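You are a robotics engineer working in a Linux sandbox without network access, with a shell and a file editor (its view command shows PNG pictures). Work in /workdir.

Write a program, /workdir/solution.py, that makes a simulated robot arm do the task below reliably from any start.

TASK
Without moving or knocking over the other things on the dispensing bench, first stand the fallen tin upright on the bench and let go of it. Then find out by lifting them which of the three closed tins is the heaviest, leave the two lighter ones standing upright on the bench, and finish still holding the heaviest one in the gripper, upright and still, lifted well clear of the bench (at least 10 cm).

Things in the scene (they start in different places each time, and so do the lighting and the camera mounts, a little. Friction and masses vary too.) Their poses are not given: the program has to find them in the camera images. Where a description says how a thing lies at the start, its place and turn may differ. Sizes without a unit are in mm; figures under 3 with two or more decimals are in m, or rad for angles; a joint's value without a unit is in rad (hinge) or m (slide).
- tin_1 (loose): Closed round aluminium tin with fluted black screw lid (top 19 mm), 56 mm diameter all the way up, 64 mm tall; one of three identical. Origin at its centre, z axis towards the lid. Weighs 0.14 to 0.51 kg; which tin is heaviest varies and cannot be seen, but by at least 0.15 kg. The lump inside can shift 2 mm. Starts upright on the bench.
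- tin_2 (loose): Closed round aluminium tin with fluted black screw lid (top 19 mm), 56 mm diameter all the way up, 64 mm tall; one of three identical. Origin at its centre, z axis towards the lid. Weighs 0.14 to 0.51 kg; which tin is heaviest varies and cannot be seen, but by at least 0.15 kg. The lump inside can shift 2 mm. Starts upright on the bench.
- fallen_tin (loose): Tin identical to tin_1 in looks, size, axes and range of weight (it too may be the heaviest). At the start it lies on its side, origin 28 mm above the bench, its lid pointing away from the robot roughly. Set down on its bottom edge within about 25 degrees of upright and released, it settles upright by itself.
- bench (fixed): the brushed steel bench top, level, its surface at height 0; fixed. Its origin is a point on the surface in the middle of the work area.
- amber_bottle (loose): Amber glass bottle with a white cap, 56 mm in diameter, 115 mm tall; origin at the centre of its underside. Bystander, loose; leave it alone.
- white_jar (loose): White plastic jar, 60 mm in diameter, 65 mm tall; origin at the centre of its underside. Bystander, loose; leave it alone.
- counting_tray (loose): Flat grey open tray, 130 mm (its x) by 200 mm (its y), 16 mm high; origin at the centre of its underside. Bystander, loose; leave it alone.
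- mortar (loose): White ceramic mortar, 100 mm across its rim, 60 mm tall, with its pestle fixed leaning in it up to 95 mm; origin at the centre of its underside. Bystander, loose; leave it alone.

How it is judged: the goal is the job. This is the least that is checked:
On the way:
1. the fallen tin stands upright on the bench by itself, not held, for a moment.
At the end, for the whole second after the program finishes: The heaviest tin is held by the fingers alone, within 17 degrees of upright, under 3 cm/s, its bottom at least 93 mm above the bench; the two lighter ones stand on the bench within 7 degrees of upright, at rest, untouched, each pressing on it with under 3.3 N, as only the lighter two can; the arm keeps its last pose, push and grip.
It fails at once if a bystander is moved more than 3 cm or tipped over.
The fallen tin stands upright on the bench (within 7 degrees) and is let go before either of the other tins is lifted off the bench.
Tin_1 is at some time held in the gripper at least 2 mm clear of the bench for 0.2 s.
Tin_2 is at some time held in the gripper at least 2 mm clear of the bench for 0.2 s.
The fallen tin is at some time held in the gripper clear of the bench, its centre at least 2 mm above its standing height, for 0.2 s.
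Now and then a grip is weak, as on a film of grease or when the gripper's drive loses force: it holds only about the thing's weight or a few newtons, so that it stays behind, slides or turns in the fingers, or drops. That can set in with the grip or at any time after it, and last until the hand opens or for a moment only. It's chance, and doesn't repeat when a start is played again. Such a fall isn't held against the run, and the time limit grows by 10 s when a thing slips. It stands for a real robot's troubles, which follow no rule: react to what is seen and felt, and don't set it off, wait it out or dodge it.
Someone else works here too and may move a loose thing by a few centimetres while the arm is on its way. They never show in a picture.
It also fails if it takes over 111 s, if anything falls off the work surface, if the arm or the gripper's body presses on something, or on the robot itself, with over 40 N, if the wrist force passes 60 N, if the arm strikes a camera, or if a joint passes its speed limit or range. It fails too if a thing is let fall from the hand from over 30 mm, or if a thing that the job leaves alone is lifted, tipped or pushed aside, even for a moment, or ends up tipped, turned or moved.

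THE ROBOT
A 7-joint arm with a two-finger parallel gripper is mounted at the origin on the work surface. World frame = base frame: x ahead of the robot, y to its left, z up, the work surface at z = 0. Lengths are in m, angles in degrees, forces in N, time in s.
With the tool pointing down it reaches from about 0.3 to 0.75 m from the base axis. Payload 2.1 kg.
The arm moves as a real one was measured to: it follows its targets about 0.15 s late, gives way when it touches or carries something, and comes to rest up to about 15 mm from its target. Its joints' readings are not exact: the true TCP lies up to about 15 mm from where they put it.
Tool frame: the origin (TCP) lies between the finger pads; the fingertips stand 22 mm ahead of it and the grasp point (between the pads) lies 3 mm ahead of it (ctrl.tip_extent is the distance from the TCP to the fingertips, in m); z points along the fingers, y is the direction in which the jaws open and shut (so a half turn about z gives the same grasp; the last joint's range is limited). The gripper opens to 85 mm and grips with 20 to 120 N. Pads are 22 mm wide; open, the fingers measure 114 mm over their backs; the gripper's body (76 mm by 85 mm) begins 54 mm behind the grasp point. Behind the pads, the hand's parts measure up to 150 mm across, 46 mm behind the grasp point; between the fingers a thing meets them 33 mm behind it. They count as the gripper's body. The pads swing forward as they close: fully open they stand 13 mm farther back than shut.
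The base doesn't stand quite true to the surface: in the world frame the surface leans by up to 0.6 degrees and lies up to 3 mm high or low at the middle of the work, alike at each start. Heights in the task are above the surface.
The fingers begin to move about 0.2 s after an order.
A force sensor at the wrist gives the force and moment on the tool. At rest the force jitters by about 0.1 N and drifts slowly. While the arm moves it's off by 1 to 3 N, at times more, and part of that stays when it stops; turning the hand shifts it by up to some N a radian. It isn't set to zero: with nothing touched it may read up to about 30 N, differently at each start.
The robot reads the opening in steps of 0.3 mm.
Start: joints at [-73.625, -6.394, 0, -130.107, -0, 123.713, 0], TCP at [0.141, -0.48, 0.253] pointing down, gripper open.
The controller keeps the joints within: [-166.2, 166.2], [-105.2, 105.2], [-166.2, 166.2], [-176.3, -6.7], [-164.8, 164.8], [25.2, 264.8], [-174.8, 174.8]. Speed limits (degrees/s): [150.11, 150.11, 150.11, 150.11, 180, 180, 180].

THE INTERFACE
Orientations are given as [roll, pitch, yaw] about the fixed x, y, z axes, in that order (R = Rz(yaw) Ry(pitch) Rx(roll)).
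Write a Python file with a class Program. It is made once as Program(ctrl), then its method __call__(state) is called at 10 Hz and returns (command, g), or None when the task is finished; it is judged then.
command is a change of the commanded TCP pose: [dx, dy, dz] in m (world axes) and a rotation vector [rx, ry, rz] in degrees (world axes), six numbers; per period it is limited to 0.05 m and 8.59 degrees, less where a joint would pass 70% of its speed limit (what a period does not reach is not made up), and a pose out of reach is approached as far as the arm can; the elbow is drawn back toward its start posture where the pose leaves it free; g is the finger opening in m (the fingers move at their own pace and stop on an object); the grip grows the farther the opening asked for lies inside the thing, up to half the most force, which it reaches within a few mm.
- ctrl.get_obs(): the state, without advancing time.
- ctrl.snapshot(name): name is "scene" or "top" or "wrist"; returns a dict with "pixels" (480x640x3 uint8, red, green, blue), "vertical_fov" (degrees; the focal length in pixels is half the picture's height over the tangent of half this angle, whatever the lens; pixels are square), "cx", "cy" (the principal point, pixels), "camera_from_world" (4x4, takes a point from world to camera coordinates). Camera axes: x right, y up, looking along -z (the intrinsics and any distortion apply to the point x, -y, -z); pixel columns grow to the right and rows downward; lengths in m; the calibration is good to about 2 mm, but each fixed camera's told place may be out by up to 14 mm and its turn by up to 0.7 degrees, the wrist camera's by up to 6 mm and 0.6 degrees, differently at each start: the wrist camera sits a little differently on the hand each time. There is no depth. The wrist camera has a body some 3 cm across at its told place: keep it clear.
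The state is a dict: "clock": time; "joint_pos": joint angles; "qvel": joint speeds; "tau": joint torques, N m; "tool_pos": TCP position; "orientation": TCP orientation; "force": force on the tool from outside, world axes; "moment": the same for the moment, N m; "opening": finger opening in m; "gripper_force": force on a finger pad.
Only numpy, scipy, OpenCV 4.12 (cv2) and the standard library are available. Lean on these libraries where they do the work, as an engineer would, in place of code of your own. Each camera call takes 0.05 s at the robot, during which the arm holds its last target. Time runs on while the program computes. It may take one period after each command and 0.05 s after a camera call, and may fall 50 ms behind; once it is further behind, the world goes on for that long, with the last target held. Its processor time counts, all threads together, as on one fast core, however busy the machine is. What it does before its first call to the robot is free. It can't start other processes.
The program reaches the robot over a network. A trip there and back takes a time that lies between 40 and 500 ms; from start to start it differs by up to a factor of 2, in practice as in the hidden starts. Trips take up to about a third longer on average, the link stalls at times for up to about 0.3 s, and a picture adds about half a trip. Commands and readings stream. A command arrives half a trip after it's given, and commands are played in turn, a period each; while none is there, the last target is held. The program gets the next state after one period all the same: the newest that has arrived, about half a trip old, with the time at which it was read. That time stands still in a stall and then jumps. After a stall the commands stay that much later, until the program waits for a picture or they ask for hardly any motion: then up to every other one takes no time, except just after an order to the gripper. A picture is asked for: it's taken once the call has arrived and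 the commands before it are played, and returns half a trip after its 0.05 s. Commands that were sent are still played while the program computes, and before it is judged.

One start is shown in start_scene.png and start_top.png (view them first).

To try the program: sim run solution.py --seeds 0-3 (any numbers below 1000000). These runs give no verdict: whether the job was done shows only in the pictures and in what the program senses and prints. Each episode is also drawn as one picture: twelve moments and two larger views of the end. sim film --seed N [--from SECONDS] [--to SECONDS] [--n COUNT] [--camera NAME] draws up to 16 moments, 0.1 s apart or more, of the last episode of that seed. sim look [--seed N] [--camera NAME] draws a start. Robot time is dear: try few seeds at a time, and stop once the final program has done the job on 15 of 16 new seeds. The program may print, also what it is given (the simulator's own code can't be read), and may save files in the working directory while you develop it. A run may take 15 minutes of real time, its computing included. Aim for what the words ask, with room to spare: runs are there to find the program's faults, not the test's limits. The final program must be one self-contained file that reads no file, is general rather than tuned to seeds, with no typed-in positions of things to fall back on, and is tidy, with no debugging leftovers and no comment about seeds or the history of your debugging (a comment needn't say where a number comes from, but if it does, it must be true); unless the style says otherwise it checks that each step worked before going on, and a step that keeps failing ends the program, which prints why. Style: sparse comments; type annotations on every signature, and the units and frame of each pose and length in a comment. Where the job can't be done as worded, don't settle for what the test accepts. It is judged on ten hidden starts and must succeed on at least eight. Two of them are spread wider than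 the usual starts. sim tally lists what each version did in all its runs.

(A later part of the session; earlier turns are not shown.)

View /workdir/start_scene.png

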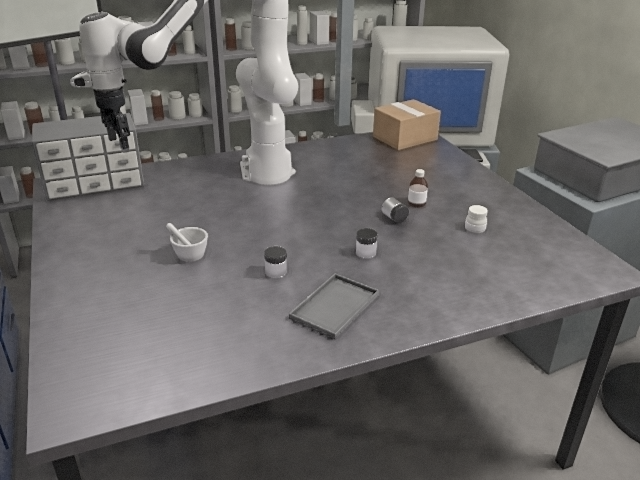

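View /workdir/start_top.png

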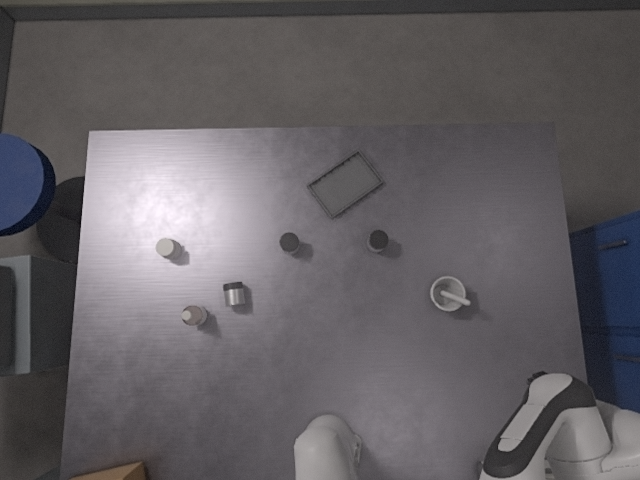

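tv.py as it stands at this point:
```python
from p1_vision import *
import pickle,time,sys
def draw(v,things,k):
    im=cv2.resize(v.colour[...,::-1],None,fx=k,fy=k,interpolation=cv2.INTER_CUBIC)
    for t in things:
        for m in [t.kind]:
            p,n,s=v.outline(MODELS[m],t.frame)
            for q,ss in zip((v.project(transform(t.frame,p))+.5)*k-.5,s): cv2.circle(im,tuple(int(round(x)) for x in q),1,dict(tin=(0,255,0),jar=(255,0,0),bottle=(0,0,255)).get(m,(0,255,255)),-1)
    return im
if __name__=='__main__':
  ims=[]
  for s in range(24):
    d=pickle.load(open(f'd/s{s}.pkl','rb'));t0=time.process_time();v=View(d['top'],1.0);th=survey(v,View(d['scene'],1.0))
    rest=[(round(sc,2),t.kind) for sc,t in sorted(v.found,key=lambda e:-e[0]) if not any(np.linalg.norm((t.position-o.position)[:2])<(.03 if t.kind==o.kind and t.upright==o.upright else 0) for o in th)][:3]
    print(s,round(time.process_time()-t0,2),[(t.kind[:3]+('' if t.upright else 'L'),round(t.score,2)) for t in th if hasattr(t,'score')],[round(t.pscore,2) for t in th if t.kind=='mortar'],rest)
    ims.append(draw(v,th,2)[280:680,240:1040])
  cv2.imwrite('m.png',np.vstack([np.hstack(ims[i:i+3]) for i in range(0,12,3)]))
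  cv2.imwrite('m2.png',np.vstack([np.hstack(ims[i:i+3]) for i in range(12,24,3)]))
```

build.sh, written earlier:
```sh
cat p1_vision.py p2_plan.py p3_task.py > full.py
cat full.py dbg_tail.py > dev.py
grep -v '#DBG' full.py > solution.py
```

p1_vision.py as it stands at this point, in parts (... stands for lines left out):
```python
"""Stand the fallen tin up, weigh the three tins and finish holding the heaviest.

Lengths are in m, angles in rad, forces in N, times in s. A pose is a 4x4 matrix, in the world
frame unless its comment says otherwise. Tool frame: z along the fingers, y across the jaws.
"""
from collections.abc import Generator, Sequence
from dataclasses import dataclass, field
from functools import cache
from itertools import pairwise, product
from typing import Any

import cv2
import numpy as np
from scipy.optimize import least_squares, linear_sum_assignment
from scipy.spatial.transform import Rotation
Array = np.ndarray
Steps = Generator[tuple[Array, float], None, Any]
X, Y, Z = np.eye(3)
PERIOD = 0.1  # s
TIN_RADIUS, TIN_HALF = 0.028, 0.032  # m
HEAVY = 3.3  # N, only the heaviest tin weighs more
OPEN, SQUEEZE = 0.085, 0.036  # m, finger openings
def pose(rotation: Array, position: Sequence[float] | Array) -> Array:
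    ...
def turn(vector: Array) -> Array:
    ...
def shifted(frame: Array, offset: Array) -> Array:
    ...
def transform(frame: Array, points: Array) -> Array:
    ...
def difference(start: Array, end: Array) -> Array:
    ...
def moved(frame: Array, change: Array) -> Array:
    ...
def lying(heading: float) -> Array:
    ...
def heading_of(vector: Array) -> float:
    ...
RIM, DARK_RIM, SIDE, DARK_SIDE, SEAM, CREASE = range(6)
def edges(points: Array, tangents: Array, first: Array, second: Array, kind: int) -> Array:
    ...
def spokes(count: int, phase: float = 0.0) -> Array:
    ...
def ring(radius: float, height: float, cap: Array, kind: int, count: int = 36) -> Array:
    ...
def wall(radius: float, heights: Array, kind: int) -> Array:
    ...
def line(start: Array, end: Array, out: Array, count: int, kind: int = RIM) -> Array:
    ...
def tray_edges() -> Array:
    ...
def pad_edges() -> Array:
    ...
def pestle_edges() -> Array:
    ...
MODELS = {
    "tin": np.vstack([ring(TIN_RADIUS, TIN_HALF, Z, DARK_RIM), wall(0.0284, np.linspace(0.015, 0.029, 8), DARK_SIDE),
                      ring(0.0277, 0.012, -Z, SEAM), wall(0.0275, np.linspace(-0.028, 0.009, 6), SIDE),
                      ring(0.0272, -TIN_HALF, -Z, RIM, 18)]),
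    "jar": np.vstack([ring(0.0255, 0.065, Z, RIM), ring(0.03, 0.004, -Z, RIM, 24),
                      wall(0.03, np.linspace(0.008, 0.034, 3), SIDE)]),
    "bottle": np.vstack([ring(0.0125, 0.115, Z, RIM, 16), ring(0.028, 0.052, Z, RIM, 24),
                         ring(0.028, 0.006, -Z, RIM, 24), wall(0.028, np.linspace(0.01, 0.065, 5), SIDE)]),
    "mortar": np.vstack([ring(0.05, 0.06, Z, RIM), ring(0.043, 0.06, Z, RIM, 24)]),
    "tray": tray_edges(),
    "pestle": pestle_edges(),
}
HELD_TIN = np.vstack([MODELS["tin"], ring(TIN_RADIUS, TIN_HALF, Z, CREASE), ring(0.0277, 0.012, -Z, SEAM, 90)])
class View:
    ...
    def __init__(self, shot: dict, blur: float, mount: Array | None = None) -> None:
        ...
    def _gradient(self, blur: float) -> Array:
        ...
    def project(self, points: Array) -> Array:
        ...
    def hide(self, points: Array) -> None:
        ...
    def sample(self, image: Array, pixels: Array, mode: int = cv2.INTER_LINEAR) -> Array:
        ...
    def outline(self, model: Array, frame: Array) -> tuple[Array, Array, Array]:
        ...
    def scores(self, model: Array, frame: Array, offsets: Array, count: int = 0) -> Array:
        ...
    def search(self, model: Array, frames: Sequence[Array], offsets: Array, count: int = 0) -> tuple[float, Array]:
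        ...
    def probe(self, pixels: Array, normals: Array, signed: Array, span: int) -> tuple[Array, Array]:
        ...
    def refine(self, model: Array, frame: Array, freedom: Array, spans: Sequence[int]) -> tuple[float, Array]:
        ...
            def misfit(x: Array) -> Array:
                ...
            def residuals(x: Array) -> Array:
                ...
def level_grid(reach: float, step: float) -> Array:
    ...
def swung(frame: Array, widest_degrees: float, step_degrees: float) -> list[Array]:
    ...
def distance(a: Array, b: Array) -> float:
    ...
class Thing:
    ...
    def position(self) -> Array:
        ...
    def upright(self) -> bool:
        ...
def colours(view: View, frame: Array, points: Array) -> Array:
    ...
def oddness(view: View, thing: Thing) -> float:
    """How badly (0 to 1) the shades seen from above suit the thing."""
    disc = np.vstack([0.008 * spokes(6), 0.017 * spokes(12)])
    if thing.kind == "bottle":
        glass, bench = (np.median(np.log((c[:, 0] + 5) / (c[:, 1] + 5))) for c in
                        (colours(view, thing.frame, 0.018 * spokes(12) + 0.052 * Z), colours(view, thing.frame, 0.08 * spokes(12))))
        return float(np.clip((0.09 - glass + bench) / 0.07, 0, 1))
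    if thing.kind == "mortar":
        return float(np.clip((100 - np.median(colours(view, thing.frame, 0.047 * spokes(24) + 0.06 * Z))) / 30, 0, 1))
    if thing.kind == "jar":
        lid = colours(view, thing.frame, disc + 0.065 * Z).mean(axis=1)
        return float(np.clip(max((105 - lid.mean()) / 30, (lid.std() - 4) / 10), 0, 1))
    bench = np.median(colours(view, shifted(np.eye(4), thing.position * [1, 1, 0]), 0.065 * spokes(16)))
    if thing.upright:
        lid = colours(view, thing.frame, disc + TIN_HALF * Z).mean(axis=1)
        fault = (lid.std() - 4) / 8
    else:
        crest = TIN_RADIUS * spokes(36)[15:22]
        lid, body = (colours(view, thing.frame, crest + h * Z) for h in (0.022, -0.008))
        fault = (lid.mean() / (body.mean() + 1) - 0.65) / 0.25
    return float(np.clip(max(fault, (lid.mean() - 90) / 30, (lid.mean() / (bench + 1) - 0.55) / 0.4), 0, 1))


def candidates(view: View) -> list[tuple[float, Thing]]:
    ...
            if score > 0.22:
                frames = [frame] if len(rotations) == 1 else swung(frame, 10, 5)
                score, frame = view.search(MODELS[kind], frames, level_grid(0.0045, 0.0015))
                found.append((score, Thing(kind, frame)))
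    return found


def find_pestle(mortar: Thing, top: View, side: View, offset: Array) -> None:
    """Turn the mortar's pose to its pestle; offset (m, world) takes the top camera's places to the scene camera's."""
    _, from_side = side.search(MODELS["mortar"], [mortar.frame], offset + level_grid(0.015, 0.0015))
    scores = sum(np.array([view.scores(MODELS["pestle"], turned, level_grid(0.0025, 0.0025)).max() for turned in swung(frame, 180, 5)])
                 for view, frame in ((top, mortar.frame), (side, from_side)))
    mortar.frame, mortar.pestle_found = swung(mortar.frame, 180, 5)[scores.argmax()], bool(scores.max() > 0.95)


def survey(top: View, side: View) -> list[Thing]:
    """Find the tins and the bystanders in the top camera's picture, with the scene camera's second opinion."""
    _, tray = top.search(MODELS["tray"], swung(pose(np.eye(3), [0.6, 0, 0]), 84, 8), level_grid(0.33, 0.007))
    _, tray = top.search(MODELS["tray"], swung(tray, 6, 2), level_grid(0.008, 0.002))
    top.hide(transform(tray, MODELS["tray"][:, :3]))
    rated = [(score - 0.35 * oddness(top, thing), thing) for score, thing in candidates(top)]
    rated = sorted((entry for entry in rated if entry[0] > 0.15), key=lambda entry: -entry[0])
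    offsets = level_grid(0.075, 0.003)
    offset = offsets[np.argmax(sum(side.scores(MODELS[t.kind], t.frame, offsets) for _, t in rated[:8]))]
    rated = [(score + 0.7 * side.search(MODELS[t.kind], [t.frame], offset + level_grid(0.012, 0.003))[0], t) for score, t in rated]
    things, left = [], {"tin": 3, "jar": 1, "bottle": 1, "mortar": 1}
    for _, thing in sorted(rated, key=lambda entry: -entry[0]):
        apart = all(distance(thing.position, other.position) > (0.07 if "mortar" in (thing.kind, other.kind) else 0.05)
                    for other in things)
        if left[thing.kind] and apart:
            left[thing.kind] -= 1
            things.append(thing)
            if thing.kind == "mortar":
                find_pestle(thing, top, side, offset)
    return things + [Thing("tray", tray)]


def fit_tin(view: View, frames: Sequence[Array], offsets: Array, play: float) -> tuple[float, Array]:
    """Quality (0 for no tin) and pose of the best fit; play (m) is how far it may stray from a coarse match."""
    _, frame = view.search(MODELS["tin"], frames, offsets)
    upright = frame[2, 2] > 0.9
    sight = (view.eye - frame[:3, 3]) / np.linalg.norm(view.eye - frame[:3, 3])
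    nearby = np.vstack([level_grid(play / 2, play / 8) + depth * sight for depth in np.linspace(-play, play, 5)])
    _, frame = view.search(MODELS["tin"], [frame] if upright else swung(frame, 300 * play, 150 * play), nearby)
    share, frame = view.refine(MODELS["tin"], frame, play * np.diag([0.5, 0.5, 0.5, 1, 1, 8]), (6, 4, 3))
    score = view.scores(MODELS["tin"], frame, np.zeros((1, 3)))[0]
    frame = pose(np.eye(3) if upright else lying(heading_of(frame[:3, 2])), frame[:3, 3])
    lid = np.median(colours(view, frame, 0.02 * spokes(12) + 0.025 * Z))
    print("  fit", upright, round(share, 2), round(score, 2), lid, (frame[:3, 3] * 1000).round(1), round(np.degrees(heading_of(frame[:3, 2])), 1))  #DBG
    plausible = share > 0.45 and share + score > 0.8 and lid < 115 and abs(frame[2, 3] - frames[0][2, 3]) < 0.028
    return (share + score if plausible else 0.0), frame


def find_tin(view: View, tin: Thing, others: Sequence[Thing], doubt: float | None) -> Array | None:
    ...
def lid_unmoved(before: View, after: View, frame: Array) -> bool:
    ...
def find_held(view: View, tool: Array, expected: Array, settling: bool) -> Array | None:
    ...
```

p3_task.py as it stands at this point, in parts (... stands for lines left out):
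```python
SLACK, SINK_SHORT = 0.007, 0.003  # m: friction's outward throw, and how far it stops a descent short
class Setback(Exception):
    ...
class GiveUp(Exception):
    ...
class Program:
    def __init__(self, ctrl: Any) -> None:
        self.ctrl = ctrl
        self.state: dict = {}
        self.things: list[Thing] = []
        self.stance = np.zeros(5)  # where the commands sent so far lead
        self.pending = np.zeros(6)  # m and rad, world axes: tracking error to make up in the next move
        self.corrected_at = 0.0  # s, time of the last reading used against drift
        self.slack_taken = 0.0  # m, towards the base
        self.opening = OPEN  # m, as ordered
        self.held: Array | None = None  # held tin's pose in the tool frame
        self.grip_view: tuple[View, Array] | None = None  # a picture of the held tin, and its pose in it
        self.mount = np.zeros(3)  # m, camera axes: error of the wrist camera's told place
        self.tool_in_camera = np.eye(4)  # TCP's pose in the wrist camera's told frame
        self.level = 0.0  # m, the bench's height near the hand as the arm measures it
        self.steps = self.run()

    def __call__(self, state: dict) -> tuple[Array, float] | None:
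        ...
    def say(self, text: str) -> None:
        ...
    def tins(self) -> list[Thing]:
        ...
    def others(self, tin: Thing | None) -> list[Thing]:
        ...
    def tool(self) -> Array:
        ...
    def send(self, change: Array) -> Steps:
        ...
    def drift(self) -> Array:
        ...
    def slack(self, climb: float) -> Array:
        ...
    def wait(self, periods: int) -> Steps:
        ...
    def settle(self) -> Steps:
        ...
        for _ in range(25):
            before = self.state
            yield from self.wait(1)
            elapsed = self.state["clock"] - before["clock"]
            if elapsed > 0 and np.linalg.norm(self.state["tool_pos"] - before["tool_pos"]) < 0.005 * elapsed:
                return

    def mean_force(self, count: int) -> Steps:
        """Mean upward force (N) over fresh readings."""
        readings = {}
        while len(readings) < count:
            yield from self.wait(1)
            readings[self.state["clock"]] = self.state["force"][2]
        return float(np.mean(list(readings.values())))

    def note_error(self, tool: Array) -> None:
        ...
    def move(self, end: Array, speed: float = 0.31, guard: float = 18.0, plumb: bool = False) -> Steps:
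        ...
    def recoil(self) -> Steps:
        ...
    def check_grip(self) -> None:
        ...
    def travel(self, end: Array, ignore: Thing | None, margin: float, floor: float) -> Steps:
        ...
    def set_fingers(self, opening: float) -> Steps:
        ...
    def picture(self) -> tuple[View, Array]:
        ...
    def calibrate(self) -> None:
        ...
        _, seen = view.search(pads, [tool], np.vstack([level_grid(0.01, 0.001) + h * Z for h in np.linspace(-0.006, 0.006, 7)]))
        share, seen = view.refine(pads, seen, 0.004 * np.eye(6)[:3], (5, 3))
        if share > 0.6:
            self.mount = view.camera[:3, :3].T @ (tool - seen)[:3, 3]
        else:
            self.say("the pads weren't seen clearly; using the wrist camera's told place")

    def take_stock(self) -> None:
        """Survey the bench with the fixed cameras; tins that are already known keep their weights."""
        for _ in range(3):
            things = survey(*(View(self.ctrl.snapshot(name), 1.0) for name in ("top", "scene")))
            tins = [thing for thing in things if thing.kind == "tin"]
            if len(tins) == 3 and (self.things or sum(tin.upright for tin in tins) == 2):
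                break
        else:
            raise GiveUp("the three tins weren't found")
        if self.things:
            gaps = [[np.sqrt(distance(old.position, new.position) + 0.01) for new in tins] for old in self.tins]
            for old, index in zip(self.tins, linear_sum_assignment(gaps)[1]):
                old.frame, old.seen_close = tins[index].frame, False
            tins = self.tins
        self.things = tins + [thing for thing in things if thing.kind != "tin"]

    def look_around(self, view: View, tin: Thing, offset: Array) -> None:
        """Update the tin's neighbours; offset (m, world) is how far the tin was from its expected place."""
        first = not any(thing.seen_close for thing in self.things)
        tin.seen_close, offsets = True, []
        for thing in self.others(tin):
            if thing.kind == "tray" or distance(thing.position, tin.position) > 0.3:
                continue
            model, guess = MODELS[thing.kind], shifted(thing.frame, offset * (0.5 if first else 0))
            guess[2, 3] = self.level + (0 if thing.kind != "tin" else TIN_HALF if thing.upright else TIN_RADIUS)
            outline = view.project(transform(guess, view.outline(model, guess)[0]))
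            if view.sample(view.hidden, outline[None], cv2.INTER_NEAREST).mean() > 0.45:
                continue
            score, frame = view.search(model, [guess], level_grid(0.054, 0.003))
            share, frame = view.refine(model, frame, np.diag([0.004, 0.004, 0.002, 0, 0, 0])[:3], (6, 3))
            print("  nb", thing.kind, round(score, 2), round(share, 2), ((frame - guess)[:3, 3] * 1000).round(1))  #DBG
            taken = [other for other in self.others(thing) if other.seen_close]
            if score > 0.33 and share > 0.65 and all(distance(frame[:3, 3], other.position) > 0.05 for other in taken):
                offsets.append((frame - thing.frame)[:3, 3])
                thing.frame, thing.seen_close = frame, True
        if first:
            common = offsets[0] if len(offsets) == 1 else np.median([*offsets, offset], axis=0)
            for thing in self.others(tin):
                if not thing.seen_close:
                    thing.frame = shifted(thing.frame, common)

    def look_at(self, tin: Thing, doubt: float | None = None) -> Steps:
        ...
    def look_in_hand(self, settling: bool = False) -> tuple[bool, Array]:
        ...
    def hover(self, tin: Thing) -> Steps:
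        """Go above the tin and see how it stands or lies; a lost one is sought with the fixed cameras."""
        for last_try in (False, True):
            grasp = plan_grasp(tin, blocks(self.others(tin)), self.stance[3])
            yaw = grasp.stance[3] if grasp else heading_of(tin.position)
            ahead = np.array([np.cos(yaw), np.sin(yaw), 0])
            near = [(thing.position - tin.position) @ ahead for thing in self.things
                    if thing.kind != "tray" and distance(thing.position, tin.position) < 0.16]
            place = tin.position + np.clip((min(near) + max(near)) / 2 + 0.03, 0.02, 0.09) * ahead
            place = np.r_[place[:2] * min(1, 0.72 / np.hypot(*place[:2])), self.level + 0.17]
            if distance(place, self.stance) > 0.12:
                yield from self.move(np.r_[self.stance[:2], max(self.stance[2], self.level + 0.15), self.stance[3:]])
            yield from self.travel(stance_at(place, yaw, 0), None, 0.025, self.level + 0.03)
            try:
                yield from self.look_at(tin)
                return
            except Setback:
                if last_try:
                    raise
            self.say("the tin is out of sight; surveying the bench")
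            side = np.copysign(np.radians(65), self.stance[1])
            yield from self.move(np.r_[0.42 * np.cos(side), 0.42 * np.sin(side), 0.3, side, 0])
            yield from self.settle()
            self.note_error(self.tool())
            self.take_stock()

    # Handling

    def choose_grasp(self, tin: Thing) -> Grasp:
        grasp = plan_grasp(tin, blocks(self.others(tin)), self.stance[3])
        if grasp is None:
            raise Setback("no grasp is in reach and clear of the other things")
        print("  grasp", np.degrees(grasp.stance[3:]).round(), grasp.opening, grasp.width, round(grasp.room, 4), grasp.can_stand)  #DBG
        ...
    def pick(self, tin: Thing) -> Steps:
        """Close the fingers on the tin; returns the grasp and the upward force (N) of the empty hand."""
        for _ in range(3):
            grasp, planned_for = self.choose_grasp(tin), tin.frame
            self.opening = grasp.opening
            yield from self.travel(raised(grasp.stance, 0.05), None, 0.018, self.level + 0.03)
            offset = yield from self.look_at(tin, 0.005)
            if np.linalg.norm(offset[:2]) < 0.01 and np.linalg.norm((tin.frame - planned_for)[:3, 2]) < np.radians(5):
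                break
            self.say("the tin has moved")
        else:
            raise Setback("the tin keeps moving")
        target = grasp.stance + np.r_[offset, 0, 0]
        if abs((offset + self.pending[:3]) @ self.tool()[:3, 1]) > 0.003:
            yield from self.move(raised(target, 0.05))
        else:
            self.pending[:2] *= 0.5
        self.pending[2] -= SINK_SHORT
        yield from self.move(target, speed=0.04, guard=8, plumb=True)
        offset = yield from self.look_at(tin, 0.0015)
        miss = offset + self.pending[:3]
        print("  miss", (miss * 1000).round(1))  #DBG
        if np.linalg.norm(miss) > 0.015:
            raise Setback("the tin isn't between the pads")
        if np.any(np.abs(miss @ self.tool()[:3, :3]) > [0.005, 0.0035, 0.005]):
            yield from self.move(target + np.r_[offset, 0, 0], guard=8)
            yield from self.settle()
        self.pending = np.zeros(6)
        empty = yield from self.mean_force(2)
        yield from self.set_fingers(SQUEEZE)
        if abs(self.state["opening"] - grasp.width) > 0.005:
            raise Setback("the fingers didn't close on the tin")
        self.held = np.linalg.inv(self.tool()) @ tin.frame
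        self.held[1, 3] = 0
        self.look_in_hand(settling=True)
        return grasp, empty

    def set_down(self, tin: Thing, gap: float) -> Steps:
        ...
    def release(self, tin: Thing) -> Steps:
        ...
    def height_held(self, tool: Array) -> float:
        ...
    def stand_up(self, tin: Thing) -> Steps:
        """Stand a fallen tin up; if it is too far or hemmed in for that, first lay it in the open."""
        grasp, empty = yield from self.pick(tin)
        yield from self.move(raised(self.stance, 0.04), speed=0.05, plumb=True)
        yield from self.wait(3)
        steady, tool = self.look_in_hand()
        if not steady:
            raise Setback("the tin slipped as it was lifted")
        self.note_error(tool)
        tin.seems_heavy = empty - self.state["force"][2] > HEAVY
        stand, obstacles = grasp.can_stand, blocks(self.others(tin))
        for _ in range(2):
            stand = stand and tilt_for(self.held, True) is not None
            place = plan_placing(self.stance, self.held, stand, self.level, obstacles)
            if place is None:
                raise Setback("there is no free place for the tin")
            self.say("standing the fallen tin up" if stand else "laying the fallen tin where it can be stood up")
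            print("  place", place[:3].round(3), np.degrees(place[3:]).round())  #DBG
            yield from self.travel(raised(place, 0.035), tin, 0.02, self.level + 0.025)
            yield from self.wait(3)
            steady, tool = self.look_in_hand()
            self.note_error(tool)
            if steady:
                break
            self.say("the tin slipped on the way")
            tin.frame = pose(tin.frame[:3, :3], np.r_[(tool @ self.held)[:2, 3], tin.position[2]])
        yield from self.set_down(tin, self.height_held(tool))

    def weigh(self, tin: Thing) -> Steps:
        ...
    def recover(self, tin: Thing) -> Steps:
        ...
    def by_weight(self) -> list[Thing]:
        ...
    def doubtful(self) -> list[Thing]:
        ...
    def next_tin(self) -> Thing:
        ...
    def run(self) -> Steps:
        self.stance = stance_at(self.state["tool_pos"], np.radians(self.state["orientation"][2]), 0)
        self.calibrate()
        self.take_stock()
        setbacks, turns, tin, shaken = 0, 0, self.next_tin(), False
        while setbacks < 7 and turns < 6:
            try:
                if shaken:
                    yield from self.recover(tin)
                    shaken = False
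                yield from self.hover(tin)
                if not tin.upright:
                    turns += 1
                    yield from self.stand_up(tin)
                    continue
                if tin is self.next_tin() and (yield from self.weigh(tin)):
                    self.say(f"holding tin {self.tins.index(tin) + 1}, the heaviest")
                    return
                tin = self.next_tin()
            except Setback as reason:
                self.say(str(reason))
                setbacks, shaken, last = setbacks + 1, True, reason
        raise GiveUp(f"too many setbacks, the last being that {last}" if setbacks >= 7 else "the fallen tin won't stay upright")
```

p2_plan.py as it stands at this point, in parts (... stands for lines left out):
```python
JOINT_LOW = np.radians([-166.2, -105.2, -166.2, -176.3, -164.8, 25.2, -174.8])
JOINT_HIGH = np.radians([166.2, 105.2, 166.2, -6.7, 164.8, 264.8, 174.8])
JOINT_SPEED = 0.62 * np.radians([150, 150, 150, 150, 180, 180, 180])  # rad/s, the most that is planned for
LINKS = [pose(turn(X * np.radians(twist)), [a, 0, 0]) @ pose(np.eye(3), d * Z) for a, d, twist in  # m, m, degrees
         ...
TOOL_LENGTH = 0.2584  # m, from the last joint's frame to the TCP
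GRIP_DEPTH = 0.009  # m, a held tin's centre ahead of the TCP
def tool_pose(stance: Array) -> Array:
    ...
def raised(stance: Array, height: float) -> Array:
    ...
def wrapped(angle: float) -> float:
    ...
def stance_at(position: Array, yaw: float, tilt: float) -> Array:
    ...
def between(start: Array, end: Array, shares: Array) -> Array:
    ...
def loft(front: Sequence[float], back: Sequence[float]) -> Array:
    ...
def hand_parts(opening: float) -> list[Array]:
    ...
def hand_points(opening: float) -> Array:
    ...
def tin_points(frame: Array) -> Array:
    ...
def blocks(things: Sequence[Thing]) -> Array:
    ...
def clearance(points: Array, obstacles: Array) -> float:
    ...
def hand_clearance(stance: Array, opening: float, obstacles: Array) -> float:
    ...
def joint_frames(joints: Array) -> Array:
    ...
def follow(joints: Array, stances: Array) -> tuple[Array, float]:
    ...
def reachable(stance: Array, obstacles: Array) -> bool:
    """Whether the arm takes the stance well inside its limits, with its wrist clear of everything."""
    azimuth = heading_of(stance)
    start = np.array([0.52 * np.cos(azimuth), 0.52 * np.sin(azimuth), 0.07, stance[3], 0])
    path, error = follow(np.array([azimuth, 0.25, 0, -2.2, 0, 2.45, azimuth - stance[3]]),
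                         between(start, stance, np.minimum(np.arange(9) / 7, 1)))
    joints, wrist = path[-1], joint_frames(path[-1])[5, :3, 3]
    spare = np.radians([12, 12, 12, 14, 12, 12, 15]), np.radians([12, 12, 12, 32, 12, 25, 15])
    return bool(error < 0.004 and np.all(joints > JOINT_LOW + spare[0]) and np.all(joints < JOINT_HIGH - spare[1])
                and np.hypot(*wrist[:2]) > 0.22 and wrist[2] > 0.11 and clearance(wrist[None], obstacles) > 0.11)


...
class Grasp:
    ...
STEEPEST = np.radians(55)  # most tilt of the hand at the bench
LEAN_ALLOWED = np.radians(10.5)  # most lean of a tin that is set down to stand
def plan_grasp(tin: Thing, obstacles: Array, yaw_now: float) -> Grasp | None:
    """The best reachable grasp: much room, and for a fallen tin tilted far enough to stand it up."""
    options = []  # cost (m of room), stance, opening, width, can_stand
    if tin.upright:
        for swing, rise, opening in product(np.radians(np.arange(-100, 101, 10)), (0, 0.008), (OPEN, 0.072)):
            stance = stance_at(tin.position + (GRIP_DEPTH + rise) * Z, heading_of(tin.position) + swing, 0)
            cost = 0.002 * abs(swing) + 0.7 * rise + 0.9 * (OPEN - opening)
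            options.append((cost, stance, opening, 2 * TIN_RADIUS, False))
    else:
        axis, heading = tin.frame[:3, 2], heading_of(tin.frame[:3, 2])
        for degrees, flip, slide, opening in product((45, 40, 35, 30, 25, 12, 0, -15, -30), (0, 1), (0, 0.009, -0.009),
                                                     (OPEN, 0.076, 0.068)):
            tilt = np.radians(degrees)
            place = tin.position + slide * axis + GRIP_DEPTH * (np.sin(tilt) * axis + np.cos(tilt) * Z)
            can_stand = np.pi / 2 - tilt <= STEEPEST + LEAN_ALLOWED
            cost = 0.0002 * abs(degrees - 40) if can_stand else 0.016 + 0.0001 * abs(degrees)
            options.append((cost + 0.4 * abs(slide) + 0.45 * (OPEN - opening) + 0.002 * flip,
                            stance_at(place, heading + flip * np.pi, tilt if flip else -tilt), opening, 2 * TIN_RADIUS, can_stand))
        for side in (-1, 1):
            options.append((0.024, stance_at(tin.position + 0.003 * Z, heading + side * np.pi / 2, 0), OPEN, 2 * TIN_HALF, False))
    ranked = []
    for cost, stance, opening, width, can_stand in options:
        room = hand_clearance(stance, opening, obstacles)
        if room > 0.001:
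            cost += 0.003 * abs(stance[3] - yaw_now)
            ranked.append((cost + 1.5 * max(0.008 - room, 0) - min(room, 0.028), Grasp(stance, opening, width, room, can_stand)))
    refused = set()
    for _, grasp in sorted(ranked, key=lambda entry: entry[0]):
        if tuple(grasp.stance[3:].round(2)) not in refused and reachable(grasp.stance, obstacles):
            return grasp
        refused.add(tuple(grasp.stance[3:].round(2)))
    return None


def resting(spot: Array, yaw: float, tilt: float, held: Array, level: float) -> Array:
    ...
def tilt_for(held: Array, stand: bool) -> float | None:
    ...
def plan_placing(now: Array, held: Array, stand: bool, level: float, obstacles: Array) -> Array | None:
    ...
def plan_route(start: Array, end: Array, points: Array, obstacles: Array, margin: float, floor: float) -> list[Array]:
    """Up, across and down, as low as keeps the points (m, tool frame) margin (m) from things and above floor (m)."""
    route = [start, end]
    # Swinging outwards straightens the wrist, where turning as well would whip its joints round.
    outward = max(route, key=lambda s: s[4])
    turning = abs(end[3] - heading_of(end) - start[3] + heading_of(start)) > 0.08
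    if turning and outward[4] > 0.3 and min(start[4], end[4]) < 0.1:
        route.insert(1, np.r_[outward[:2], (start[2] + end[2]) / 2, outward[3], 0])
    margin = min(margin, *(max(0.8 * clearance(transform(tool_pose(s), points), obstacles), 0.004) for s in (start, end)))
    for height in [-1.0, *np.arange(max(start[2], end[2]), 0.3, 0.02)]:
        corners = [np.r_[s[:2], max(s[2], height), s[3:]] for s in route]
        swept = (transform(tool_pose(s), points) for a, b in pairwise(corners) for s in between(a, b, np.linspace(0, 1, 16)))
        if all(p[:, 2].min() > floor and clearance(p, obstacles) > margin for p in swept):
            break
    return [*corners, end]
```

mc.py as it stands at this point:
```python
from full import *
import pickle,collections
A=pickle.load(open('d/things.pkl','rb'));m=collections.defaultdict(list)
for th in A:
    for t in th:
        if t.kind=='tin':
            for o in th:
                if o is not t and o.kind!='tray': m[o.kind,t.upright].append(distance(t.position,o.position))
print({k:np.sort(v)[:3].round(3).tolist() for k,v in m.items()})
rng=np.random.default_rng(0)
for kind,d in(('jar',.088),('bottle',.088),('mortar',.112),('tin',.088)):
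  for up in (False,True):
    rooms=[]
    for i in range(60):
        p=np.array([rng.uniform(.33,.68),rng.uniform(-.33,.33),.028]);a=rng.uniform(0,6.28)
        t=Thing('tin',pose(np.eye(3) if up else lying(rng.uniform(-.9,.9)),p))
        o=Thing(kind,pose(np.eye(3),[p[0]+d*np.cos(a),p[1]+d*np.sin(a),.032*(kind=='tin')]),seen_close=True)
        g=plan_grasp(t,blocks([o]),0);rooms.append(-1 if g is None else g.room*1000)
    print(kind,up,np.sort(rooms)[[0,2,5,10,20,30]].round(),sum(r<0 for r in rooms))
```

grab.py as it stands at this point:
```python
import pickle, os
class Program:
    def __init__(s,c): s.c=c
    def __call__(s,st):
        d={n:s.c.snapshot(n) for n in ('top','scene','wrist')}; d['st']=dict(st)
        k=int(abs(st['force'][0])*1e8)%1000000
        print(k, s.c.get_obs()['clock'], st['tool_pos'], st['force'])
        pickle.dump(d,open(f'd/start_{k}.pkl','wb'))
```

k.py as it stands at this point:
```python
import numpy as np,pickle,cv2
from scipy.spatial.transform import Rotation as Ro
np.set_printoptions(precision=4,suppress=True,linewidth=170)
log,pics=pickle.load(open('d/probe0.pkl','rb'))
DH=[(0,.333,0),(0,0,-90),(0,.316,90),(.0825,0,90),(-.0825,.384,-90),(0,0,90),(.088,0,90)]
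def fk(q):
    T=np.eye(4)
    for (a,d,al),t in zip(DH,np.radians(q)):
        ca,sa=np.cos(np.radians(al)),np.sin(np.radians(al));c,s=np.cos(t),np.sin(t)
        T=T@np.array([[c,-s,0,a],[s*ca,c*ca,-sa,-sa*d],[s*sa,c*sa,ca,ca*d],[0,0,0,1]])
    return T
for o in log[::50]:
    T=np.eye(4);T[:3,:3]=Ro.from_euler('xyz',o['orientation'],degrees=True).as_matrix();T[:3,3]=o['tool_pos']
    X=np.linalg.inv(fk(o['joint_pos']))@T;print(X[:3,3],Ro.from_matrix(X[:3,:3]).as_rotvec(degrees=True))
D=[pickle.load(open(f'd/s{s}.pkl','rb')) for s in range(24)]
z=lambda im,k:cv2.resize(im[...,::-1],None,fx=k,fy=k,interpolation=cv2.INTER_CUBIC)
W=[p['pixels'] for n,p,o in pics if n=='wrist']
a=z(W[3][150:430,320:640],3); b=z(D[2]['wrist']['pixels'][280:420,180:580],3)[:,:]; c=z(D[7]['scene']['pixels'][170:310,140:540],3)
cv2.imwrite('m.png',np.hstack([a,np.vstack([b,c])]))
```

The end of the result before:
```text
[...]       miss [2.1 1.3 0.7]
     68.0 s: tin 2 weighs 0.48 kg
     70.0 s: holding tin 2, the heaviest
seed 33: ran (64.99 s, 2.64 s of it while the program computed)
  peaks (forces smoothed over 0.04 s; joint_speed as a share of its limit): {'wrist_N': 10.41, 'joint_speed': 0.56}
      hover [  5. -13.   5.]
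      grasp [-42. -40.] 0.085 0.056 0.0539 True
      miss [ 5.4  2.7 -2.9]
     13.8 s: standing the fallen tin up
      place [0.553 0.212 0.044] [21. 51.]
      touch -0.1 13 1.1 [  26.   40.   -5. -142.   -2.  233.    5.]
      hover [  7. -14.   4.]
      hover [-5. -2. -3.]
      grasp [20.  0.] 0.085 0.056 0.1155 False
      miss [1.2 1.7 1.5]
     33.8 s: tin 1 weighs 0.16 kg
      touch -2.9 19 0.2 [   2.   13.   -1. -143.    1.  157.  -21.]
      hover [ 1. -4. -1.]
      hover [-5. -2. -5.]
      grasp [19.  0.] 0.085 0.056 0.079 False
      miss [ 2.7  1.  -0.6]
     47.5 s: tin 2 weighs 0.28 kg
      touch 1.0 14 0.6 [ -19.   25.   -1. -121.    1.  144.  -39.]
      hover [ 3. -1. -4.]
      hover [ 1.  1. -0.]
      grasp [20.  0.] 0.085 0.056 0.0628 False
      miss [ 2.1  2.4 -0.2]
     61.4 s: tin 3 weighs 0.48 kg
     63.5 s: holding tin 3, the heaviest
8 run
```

```bash
cd /workdir; python3 - <<'E'
def sub(s,a,b,n=1):
    assert s.count(a)>=1,a
    return s.replace(a,b)
s=open('p1_vision.py').read()
s=sub(s,"def survey(top: View, side: View) ->","def survey(top: View, side: View, one_fallen: bool) ->")
i=s.index('    things, left = [], {');j=s.index('            things.append(thing)')
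s=s[:i]+'''    things: list[Thing] = []
    for _, thing in sorted(rated, key=lambda entry: -entry[0]):
        alike = [other for other in things if other.kind == thing.kind]
        wanted = len(alike) < (3 if thing.kind == "tin" else 1)
        if one_fallen:
            wanted &= sum(other.upright == thing.upright for other in alike) < (2 if thing.upright else 1)
        if wanted and all(distance(thing.position, other.position) > (0.07 if "mortar" in (thing.kind, other.kind) else 0.05)
                          for other in things):
'''+s[j:]
open('p1_vision.py','w').write(s)
s=open('p2_plan.py').read()
s=sub(s,"[12, 12, 12, 14, 12, 12, 15]","[12, 12, 12, 5, 12, 12, 15]")
s=sub(s,"np.hypot(*wrist[:2]) > 0.22","np.hypot(*wrist[:2]) > 0.21")
s=sub(s,"            cost += 0.003 * abs(stance[3] - yaw_now)\n","""            straight_wrist = stance[4] > 0.15 and abs(stance[3] - heading_of(stance)) < 1
            cost += 0.003 * abs(stance[3] - yaw_now) + 0.008 * straight_wrist
""")
i=s.index('    margin = min(margin');j=s.index('            break\n    return [*corners')
s=s[:i]+'''    ends = [(s, max(0.8 * clearance(transform(tool_pose(s), points), obstacles), 0.002)) for s in (start, end)]

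    def is_free(stance: Array) -> bool:
        """Close to an end that is itself tight, less room must do."""
        needed = min(margin, *(room + 0.3 * np.linalg.norm((stance - s) * [1, 1, 1, 0.1, 0.1]) for s, room in ends))
        placed = transform(tool_pose(stance), points)
        return bool(placed[:, 2].min() > floor and clearance(placed, obstacles) > needed)

    for height in [-1.0, *np.arange(max(start[2], end[2]), 0.3, 0.02)]:
        corners = [np.r_[s[:2], max(s[2], height), s[3:]] for s in route]
        if all(is_free(s) for a, b in pairwise(corners) for s in between(a, b, np.linspace(0, 1, 16))):
'''+s[j:]
open('p2_plan.py','w').write(s)
s=open('p3_task.py').read()
s=sub(s,"raised(place, 0.035), tin, 0.02,","raised(place, 0.035), tin, 0.035,")
s=sub(s,"None, 0.018, self.level","None, 0.022, self.level")
s=sub(s,"place = np.r_[place[:2] * min(1, 0.72 / np.hypot(*place[:2])), self.level + 0.17]","radius = np.hypot(*place[:2])\n            place = np.r_[place[:2] * np.clip(radius, 0.34, 0.73) / radius, self.level + 0.17]")
i=s.index('    def take_stock');j=s.index('    def look_around')
s=s[:i]+'''    def take_stock(self, one_fallen: bool) -> list[Thing]:
        """Survey the bench with the fixed cameras; the three tins come first in the list."""
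        for _ in range(3):
            things = survey(*(View(self.ctrl.snapshot(name), 1.0) for name in ("top", "scene")), one_fallen)
            if sum(thing.kind == "tin" for thing in things) == 3:
                return sorted(things, key=lambda thing: thing.kind != "tin")
        raise GiveUp("the three tins weren't found")

    def seek(self, tin: Thing) -> Steps:
        """Move out of the fixed cameras' way and find a lost tin with them."""
        self.say("the tin is out of sight; surveying the bench")
        side = np.copysign(np.radians(70), self.stance[1])
        yield from self.move(raised(self.stance, 0.05))
        yield from self.move(np.r_[0.45 * np.cos(side), 0.45 * np.sin(side), 0.28, side, 0])
        yield from self.settle()
        self.note_error(self.tool())
        found = self.take_stock(one_fallen=False)[:3]
        known = [other for other in self.tins if other is not tin]
        _, matched = linear_sum_assignment([[distance(old.position, new.position) for new in found] for old in known])
        tin.frame = next(new.frame for index, new in enumerate(found) if index not in matched)

'''+s[j:]
i=s.index('            self.say("the tin is out of sight; surveying the bench")\n            side');j=s.index('    # Handling')
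s=s[:i]+'            yield from self.seek(tin)\n\n'+s[j:]
s=sub(s,"        self.take_stock()\n","        self.things = self.take_stock(one_fallen=True)\n")
s=sub(s,'''"""Mean upward force (N) over fresh readings."""''','''"""Median upward force (N) over fresh readings."""''').replace("mean_force","read_force").replace("np.mean(list(readings","np.median(list(readings")
open('p3_task.py','w').write(s)
E
sh build.sh; python3 mc.py | tail -8; cat > mc2.py <<'E'
from full import *
import pickle,collections,time
A=pickle.load(open('d/things.pkl','rb'));rng=np.random.default_rng(1);C=collections.Counter();mx=0
for i in range(150):
    th=A[i%24];t=[t for t in th if not t.upright][0];ob=blocks([o for o in th if o is not t])
    while True:
        p=np.array([rng.uniform(.3,.7),rng.uniform(-.35,.35),.028])
        if clearance(p[None]*[1,1,0],ob)>.055 and np.hypot(*p[:2])<.75:break
    h=rng.uniform(-np.pi,np.pi);T=Thing('tin',pose(lying(h),p));out=''
    for k in range(4):
        t0=time.process_time();g=plan_grasp(T,ob,0)
        if g is None: out+='G';break
        held=np.linalg.inv(tool_pose(g.stance))@T.frame;P=plan_placing(g.stance,held,g.can_stand,0,ob);mx=max(mx,time.process_time()-t0)
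        if P is None: out+='P';break
        F=tool_pose(P)@held
        if g.can_stand: out+='S' if F[2,2]>.98 else 'X';break
        out+='l';T.frame=F
    C[out]+=1
    if out not in('S','lS'):print(out,p.round(2),round(np.degrees(h)),g and np.degrees(g.stance[3:]).round())
print(C,mx)
E
python3 mc2.py; sim run grab.py --seeds 100-131 > grab.log
python3 - <<'E'
import re,os,pickle
from full import *
from tv import draw
for s,k in re.findall(r'seed (\d+): ran.*?printed:\s+(\d+)',open('grab.log').read(),re.S): os.rename(f'd/start_{k}.pkl',f'd/s{s}.pkl')
ims=[]
for s in range(100,132):
    d=pickle.load(open(f'd/s{s}.pkl','rb'));v=View(d['top'],1.);th=survey(v,View(d['scene'],1.),True)
    ims.append(draw(v,th,1.25)[175:425,150:650])
    o=d['st'];T=pose(Rotation.from_euler('xyz',o['orientation'],degrees=True).as_matrix(),o['tool_pos']);w=View(d['wrist'],2.);P=pad_edges()
    _,F=w.search(P,[T],np.vstack([level_grid(0.01, 0.001) + h * Z for h in np.linspace(-0.006, 0.006, 7)]));sh,F=w.refine(P,F,.004*np.eye(6)[:3],(5,3));print(len(th),round(sh,2),(T[:3,:3].T@(F-T)[:3,3]*1000).round(),end='; ')
cv2.imwrite('m.png',np.vstack([np.hstack(ims[i:i+4]) for i in range(0,32,4)]))
E
```

View /workdir/m.png

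```text
jar False [ 8.  9. 17. 20. 26. 27.] 0
jar True [27. 27. 28. 28. 29. 30.] 0
bottle False [ 7.  9. 12. 19. 24. 27.] 0
bottle True [22. 22. 22. 22. 22. 23.] 0
mortar False [ 6.  7.  9. 12. 17. 24.] 0
mortar True [16. 16. 16. 17. 17. 17.] 0
tin False [12. 14. 19. 23. 26. 28.] 0
tin True [27. 27. 28. 28. 29. 30.] 0
Counter({'S': 127, 'lS': 23}) 0.10298236000000038
7 1.0 [6. 0. 1.]; 7 0.97 [ 4. -1. -1.]; 7 1.0 [-1.  0.  6.]; 7 0.87 [ 5. -3.  2.]; 7 1.0 [ 5.  1. -0.]; 7 0.97 [ 0. -6.  1.]; 7 0.92 [ 2. -1.  0.]; 7 0.95 [ 2. -2.  4.]; 7 1.0 [6. 0. 5.]; 7 0.87 [ 0. -6. -0.]; 7 1.0 [ 5. -1. -2.]; 7 1.0 [ 4. -2.  1.]; 7 1.0 [ 1. -4.  0.]; 7 0.95 [-3. -1.  1.]; 7 0.92 [ 4. -1.  5.]; 7 1.0 [-1. -0.  8.]; 7 0.89 [-3.  3.  2.]; 7 1.0 [-1. -1.  6.]; 7 0.97 [1. 2. 3.]; 7 0.89 [ 8. -2. -2.]; 7 1.0 [1. 2. 3.]; 7 0.97 [-2. -4. -1.]; 6 1.0 [ 4. -2.  5.]; 7 1.0 [ 3.  0. -1.]; 7 1.0 [ 5. -1.  3.]; 7 1.0 [ 2. -3.  1.]; 7 1.0 [3. 2. 1.]; 7 1.0 [3. 1. 4.]; 7 0.97 [-2. -4.  2.]; 7 1.0 [4. 2. 4.]; 7 0.89 [ 4. -6.  2.]; 7 0.97 [-1.  2.  3.];
```

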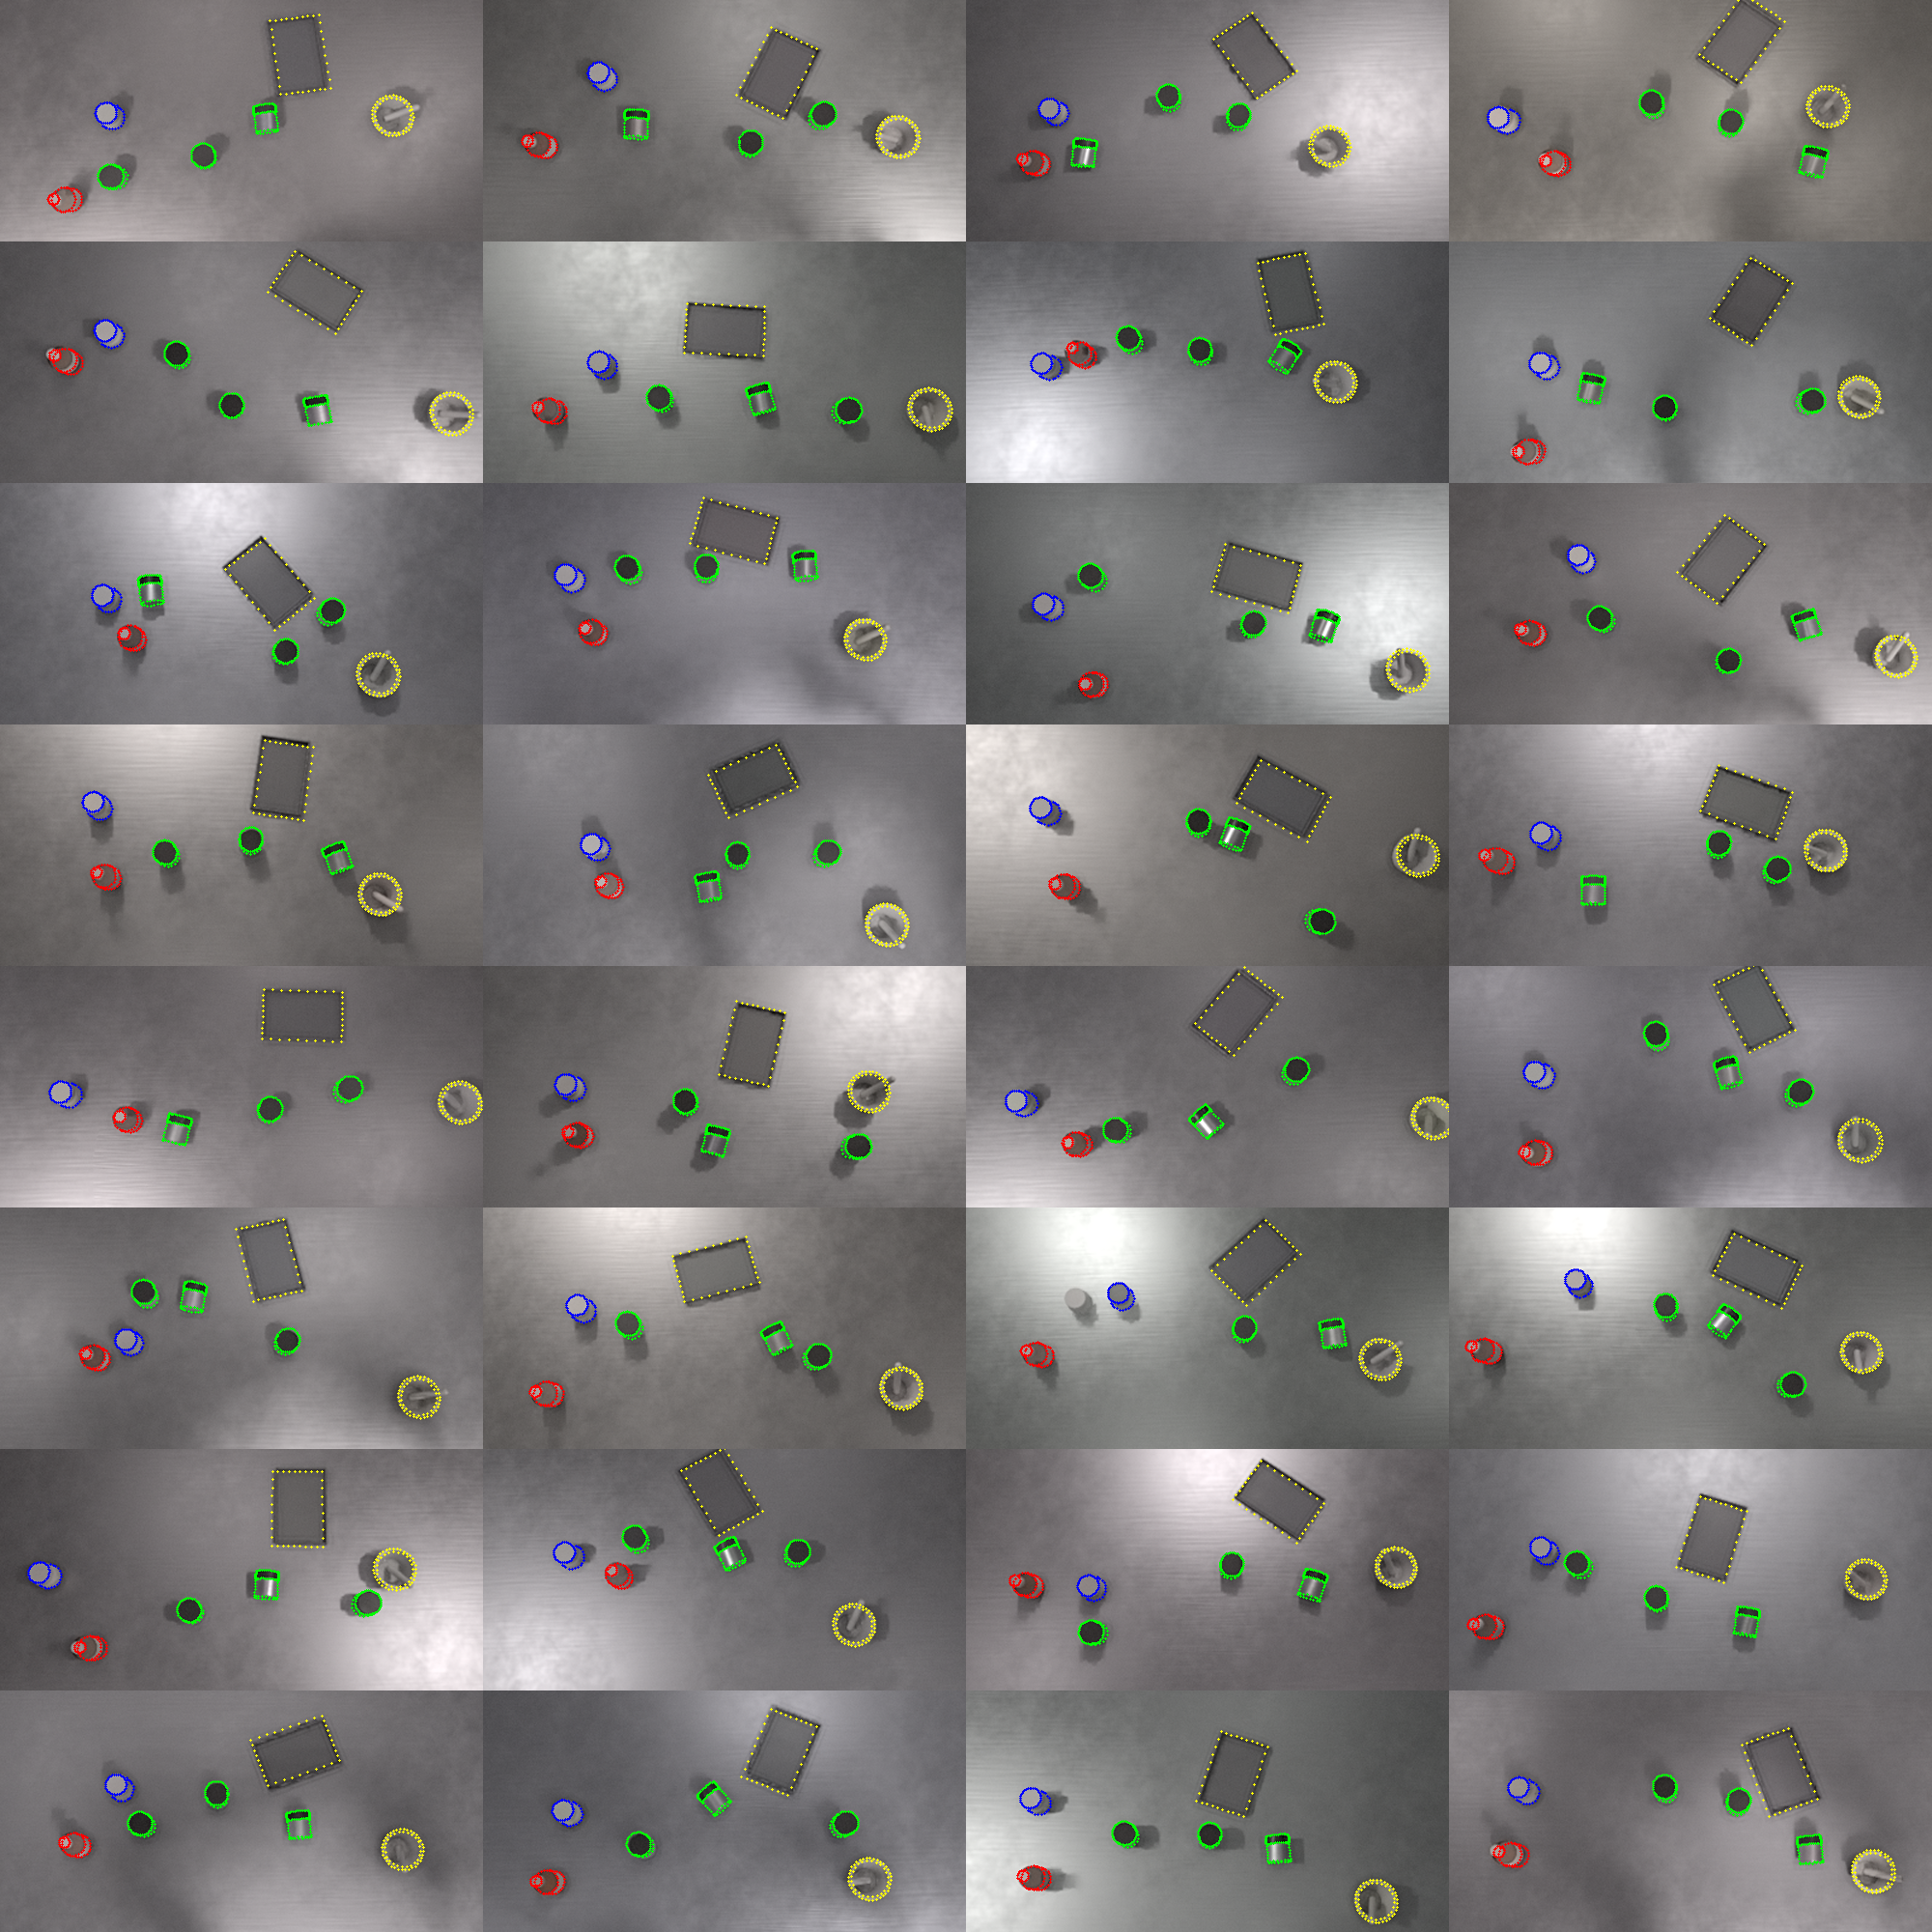

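```bash
cd /workdir; python3 - <<'E'
def sub(s,a,b,n=1):
    assert s.count(a)>=1,a
    return s.replace(a,b)
s=open('p1_vision.py').read()
i=s.index('    things: list[Thing] = []\n');j=s.index('    return things + [Thing("tray"')
s=s[:i]+'''    things = best_set(rated, one_fallen)
    for thing in things:
        if thing.kind == "mortar":
            find_pestle(thing, top, side, offset)
'''+s[j:]
s=sub(s,"def find_pestle(",'''def best_set(rated: Sequence[tuple[float, Thing]], one_fallen: bool) -> list[Thing]:
    """The three tins and the round bystanders that together score highest without overlapping."""
    places = np.array([thing.position[:2] for _, thing in rated])
    radii = np.array([0.045 if thing.kind == "mortar" else 0.025 for _, thing in rated])
    apart = np.linalg.norm(places[:, None] - places, axis=2) > radii[:, None] + radii
    roles = [("tin", up) for up in ((True, True, False) if one_fallen else (None,) * 3)]
    sets: dict[frozenset[int], float] = {frozenset(): 0.0}
    for kind, upright in roles + [("mortar", True), ("jar", True), ("bottle", True)]:
        suited = [i for i, (_, thing) in enumerate(rated) if thing.kind == kind and upright in (None, thing.upright)]
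        grown = {chosen | {i}: total + rated[i][0] for chosen, total in sets.items() for i in suited if apart[i, list(chosen)].all()}
        sets = dict(Counter(grown or sets).most_common(100))
    return [rated[i][1] for i in sorted(next(iter(sets)))]


def find_pestle(''')
s=sub(s,"from collections.abc","from collections import Counter\nfrom collections.abc")
s=sub(s,"(lid.mean() - 90) / 30, (lid.mean() / (bench + 1)","(lid.mean() / (bench + 1)")
s=sub(s,"    lid = np.median(colours(view, frame, 0.02 * spokes(12) + 0.025 * Z))\n","""    lid = np.median(colours(view, frame, 0.02 * spokes(12) + 0.025 * Z))
    bench = np.median(colours(view, pose(np.eye(3), frame[:3, 3]), 0.04 * spokes(12) + 0.025 * Z))
""")
s=sub(s,"lid < 115 and","lid < max(115, 0.8 * bench) and")
open('p1_vision.py','w').write(s)
E
cp full.py prev_full.py; sh build.sh; cat > tv3.py <<'E'
import full,prev_full,pickle,numpy as np,time
for s in [*range(24),*range(100,132)]:
    d=pickle.load(open(f'd/s{s}.pkl','rb'));R=[]
    for m,f in((prev_full,True),(full,True),(full,False)):
        t0=time.process_time();R.append(m.survey(m.View(d['top'],1.),m.View(d['scene'],1.),f))
    for k in (1,2):
        e=max(min([np.linalg.norm(t.position-o.position)+.03*np.linalg.norm((t.frame-o.frame)[:3,2]) for t in R[0] if t.kind==o.kind]) for o in R[k])
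        if e>.003 or len(R[k])!=7: print(s,k,round(e,3),[(t.kind,t.upright,t.position[:2].round(2).tolist()) for t in R[k]])
print(time.process_time()-t0)
E
python3 tv3.py
```

```text
122 1 0.323 [('tin', True, [0.52, -0.08]), ('tin', True, [0.61, 0.23]), ('tin', False, [0.5, -0.31]), ('mortar', True, [0.43, -0.41]), ('jar', True, [0.61, 0.33]), ('bottle', True, [0.47, 0.43]), ('tray', True, [0.7, -0.12])]
122 2 0.323 [('tin', True, [0.52, -0.08]), ('tin', True, [0.61, 0.23]), ('tin', False, [0.5, -0.31]), ('mortar', True, [0.43, -0.41]), ('jar', True, [0.61, 0.33]), ('bottle', True, [0.47, 0.43]), ('tray', True, [0.7, -0.12])]
0.8371618679999813
```

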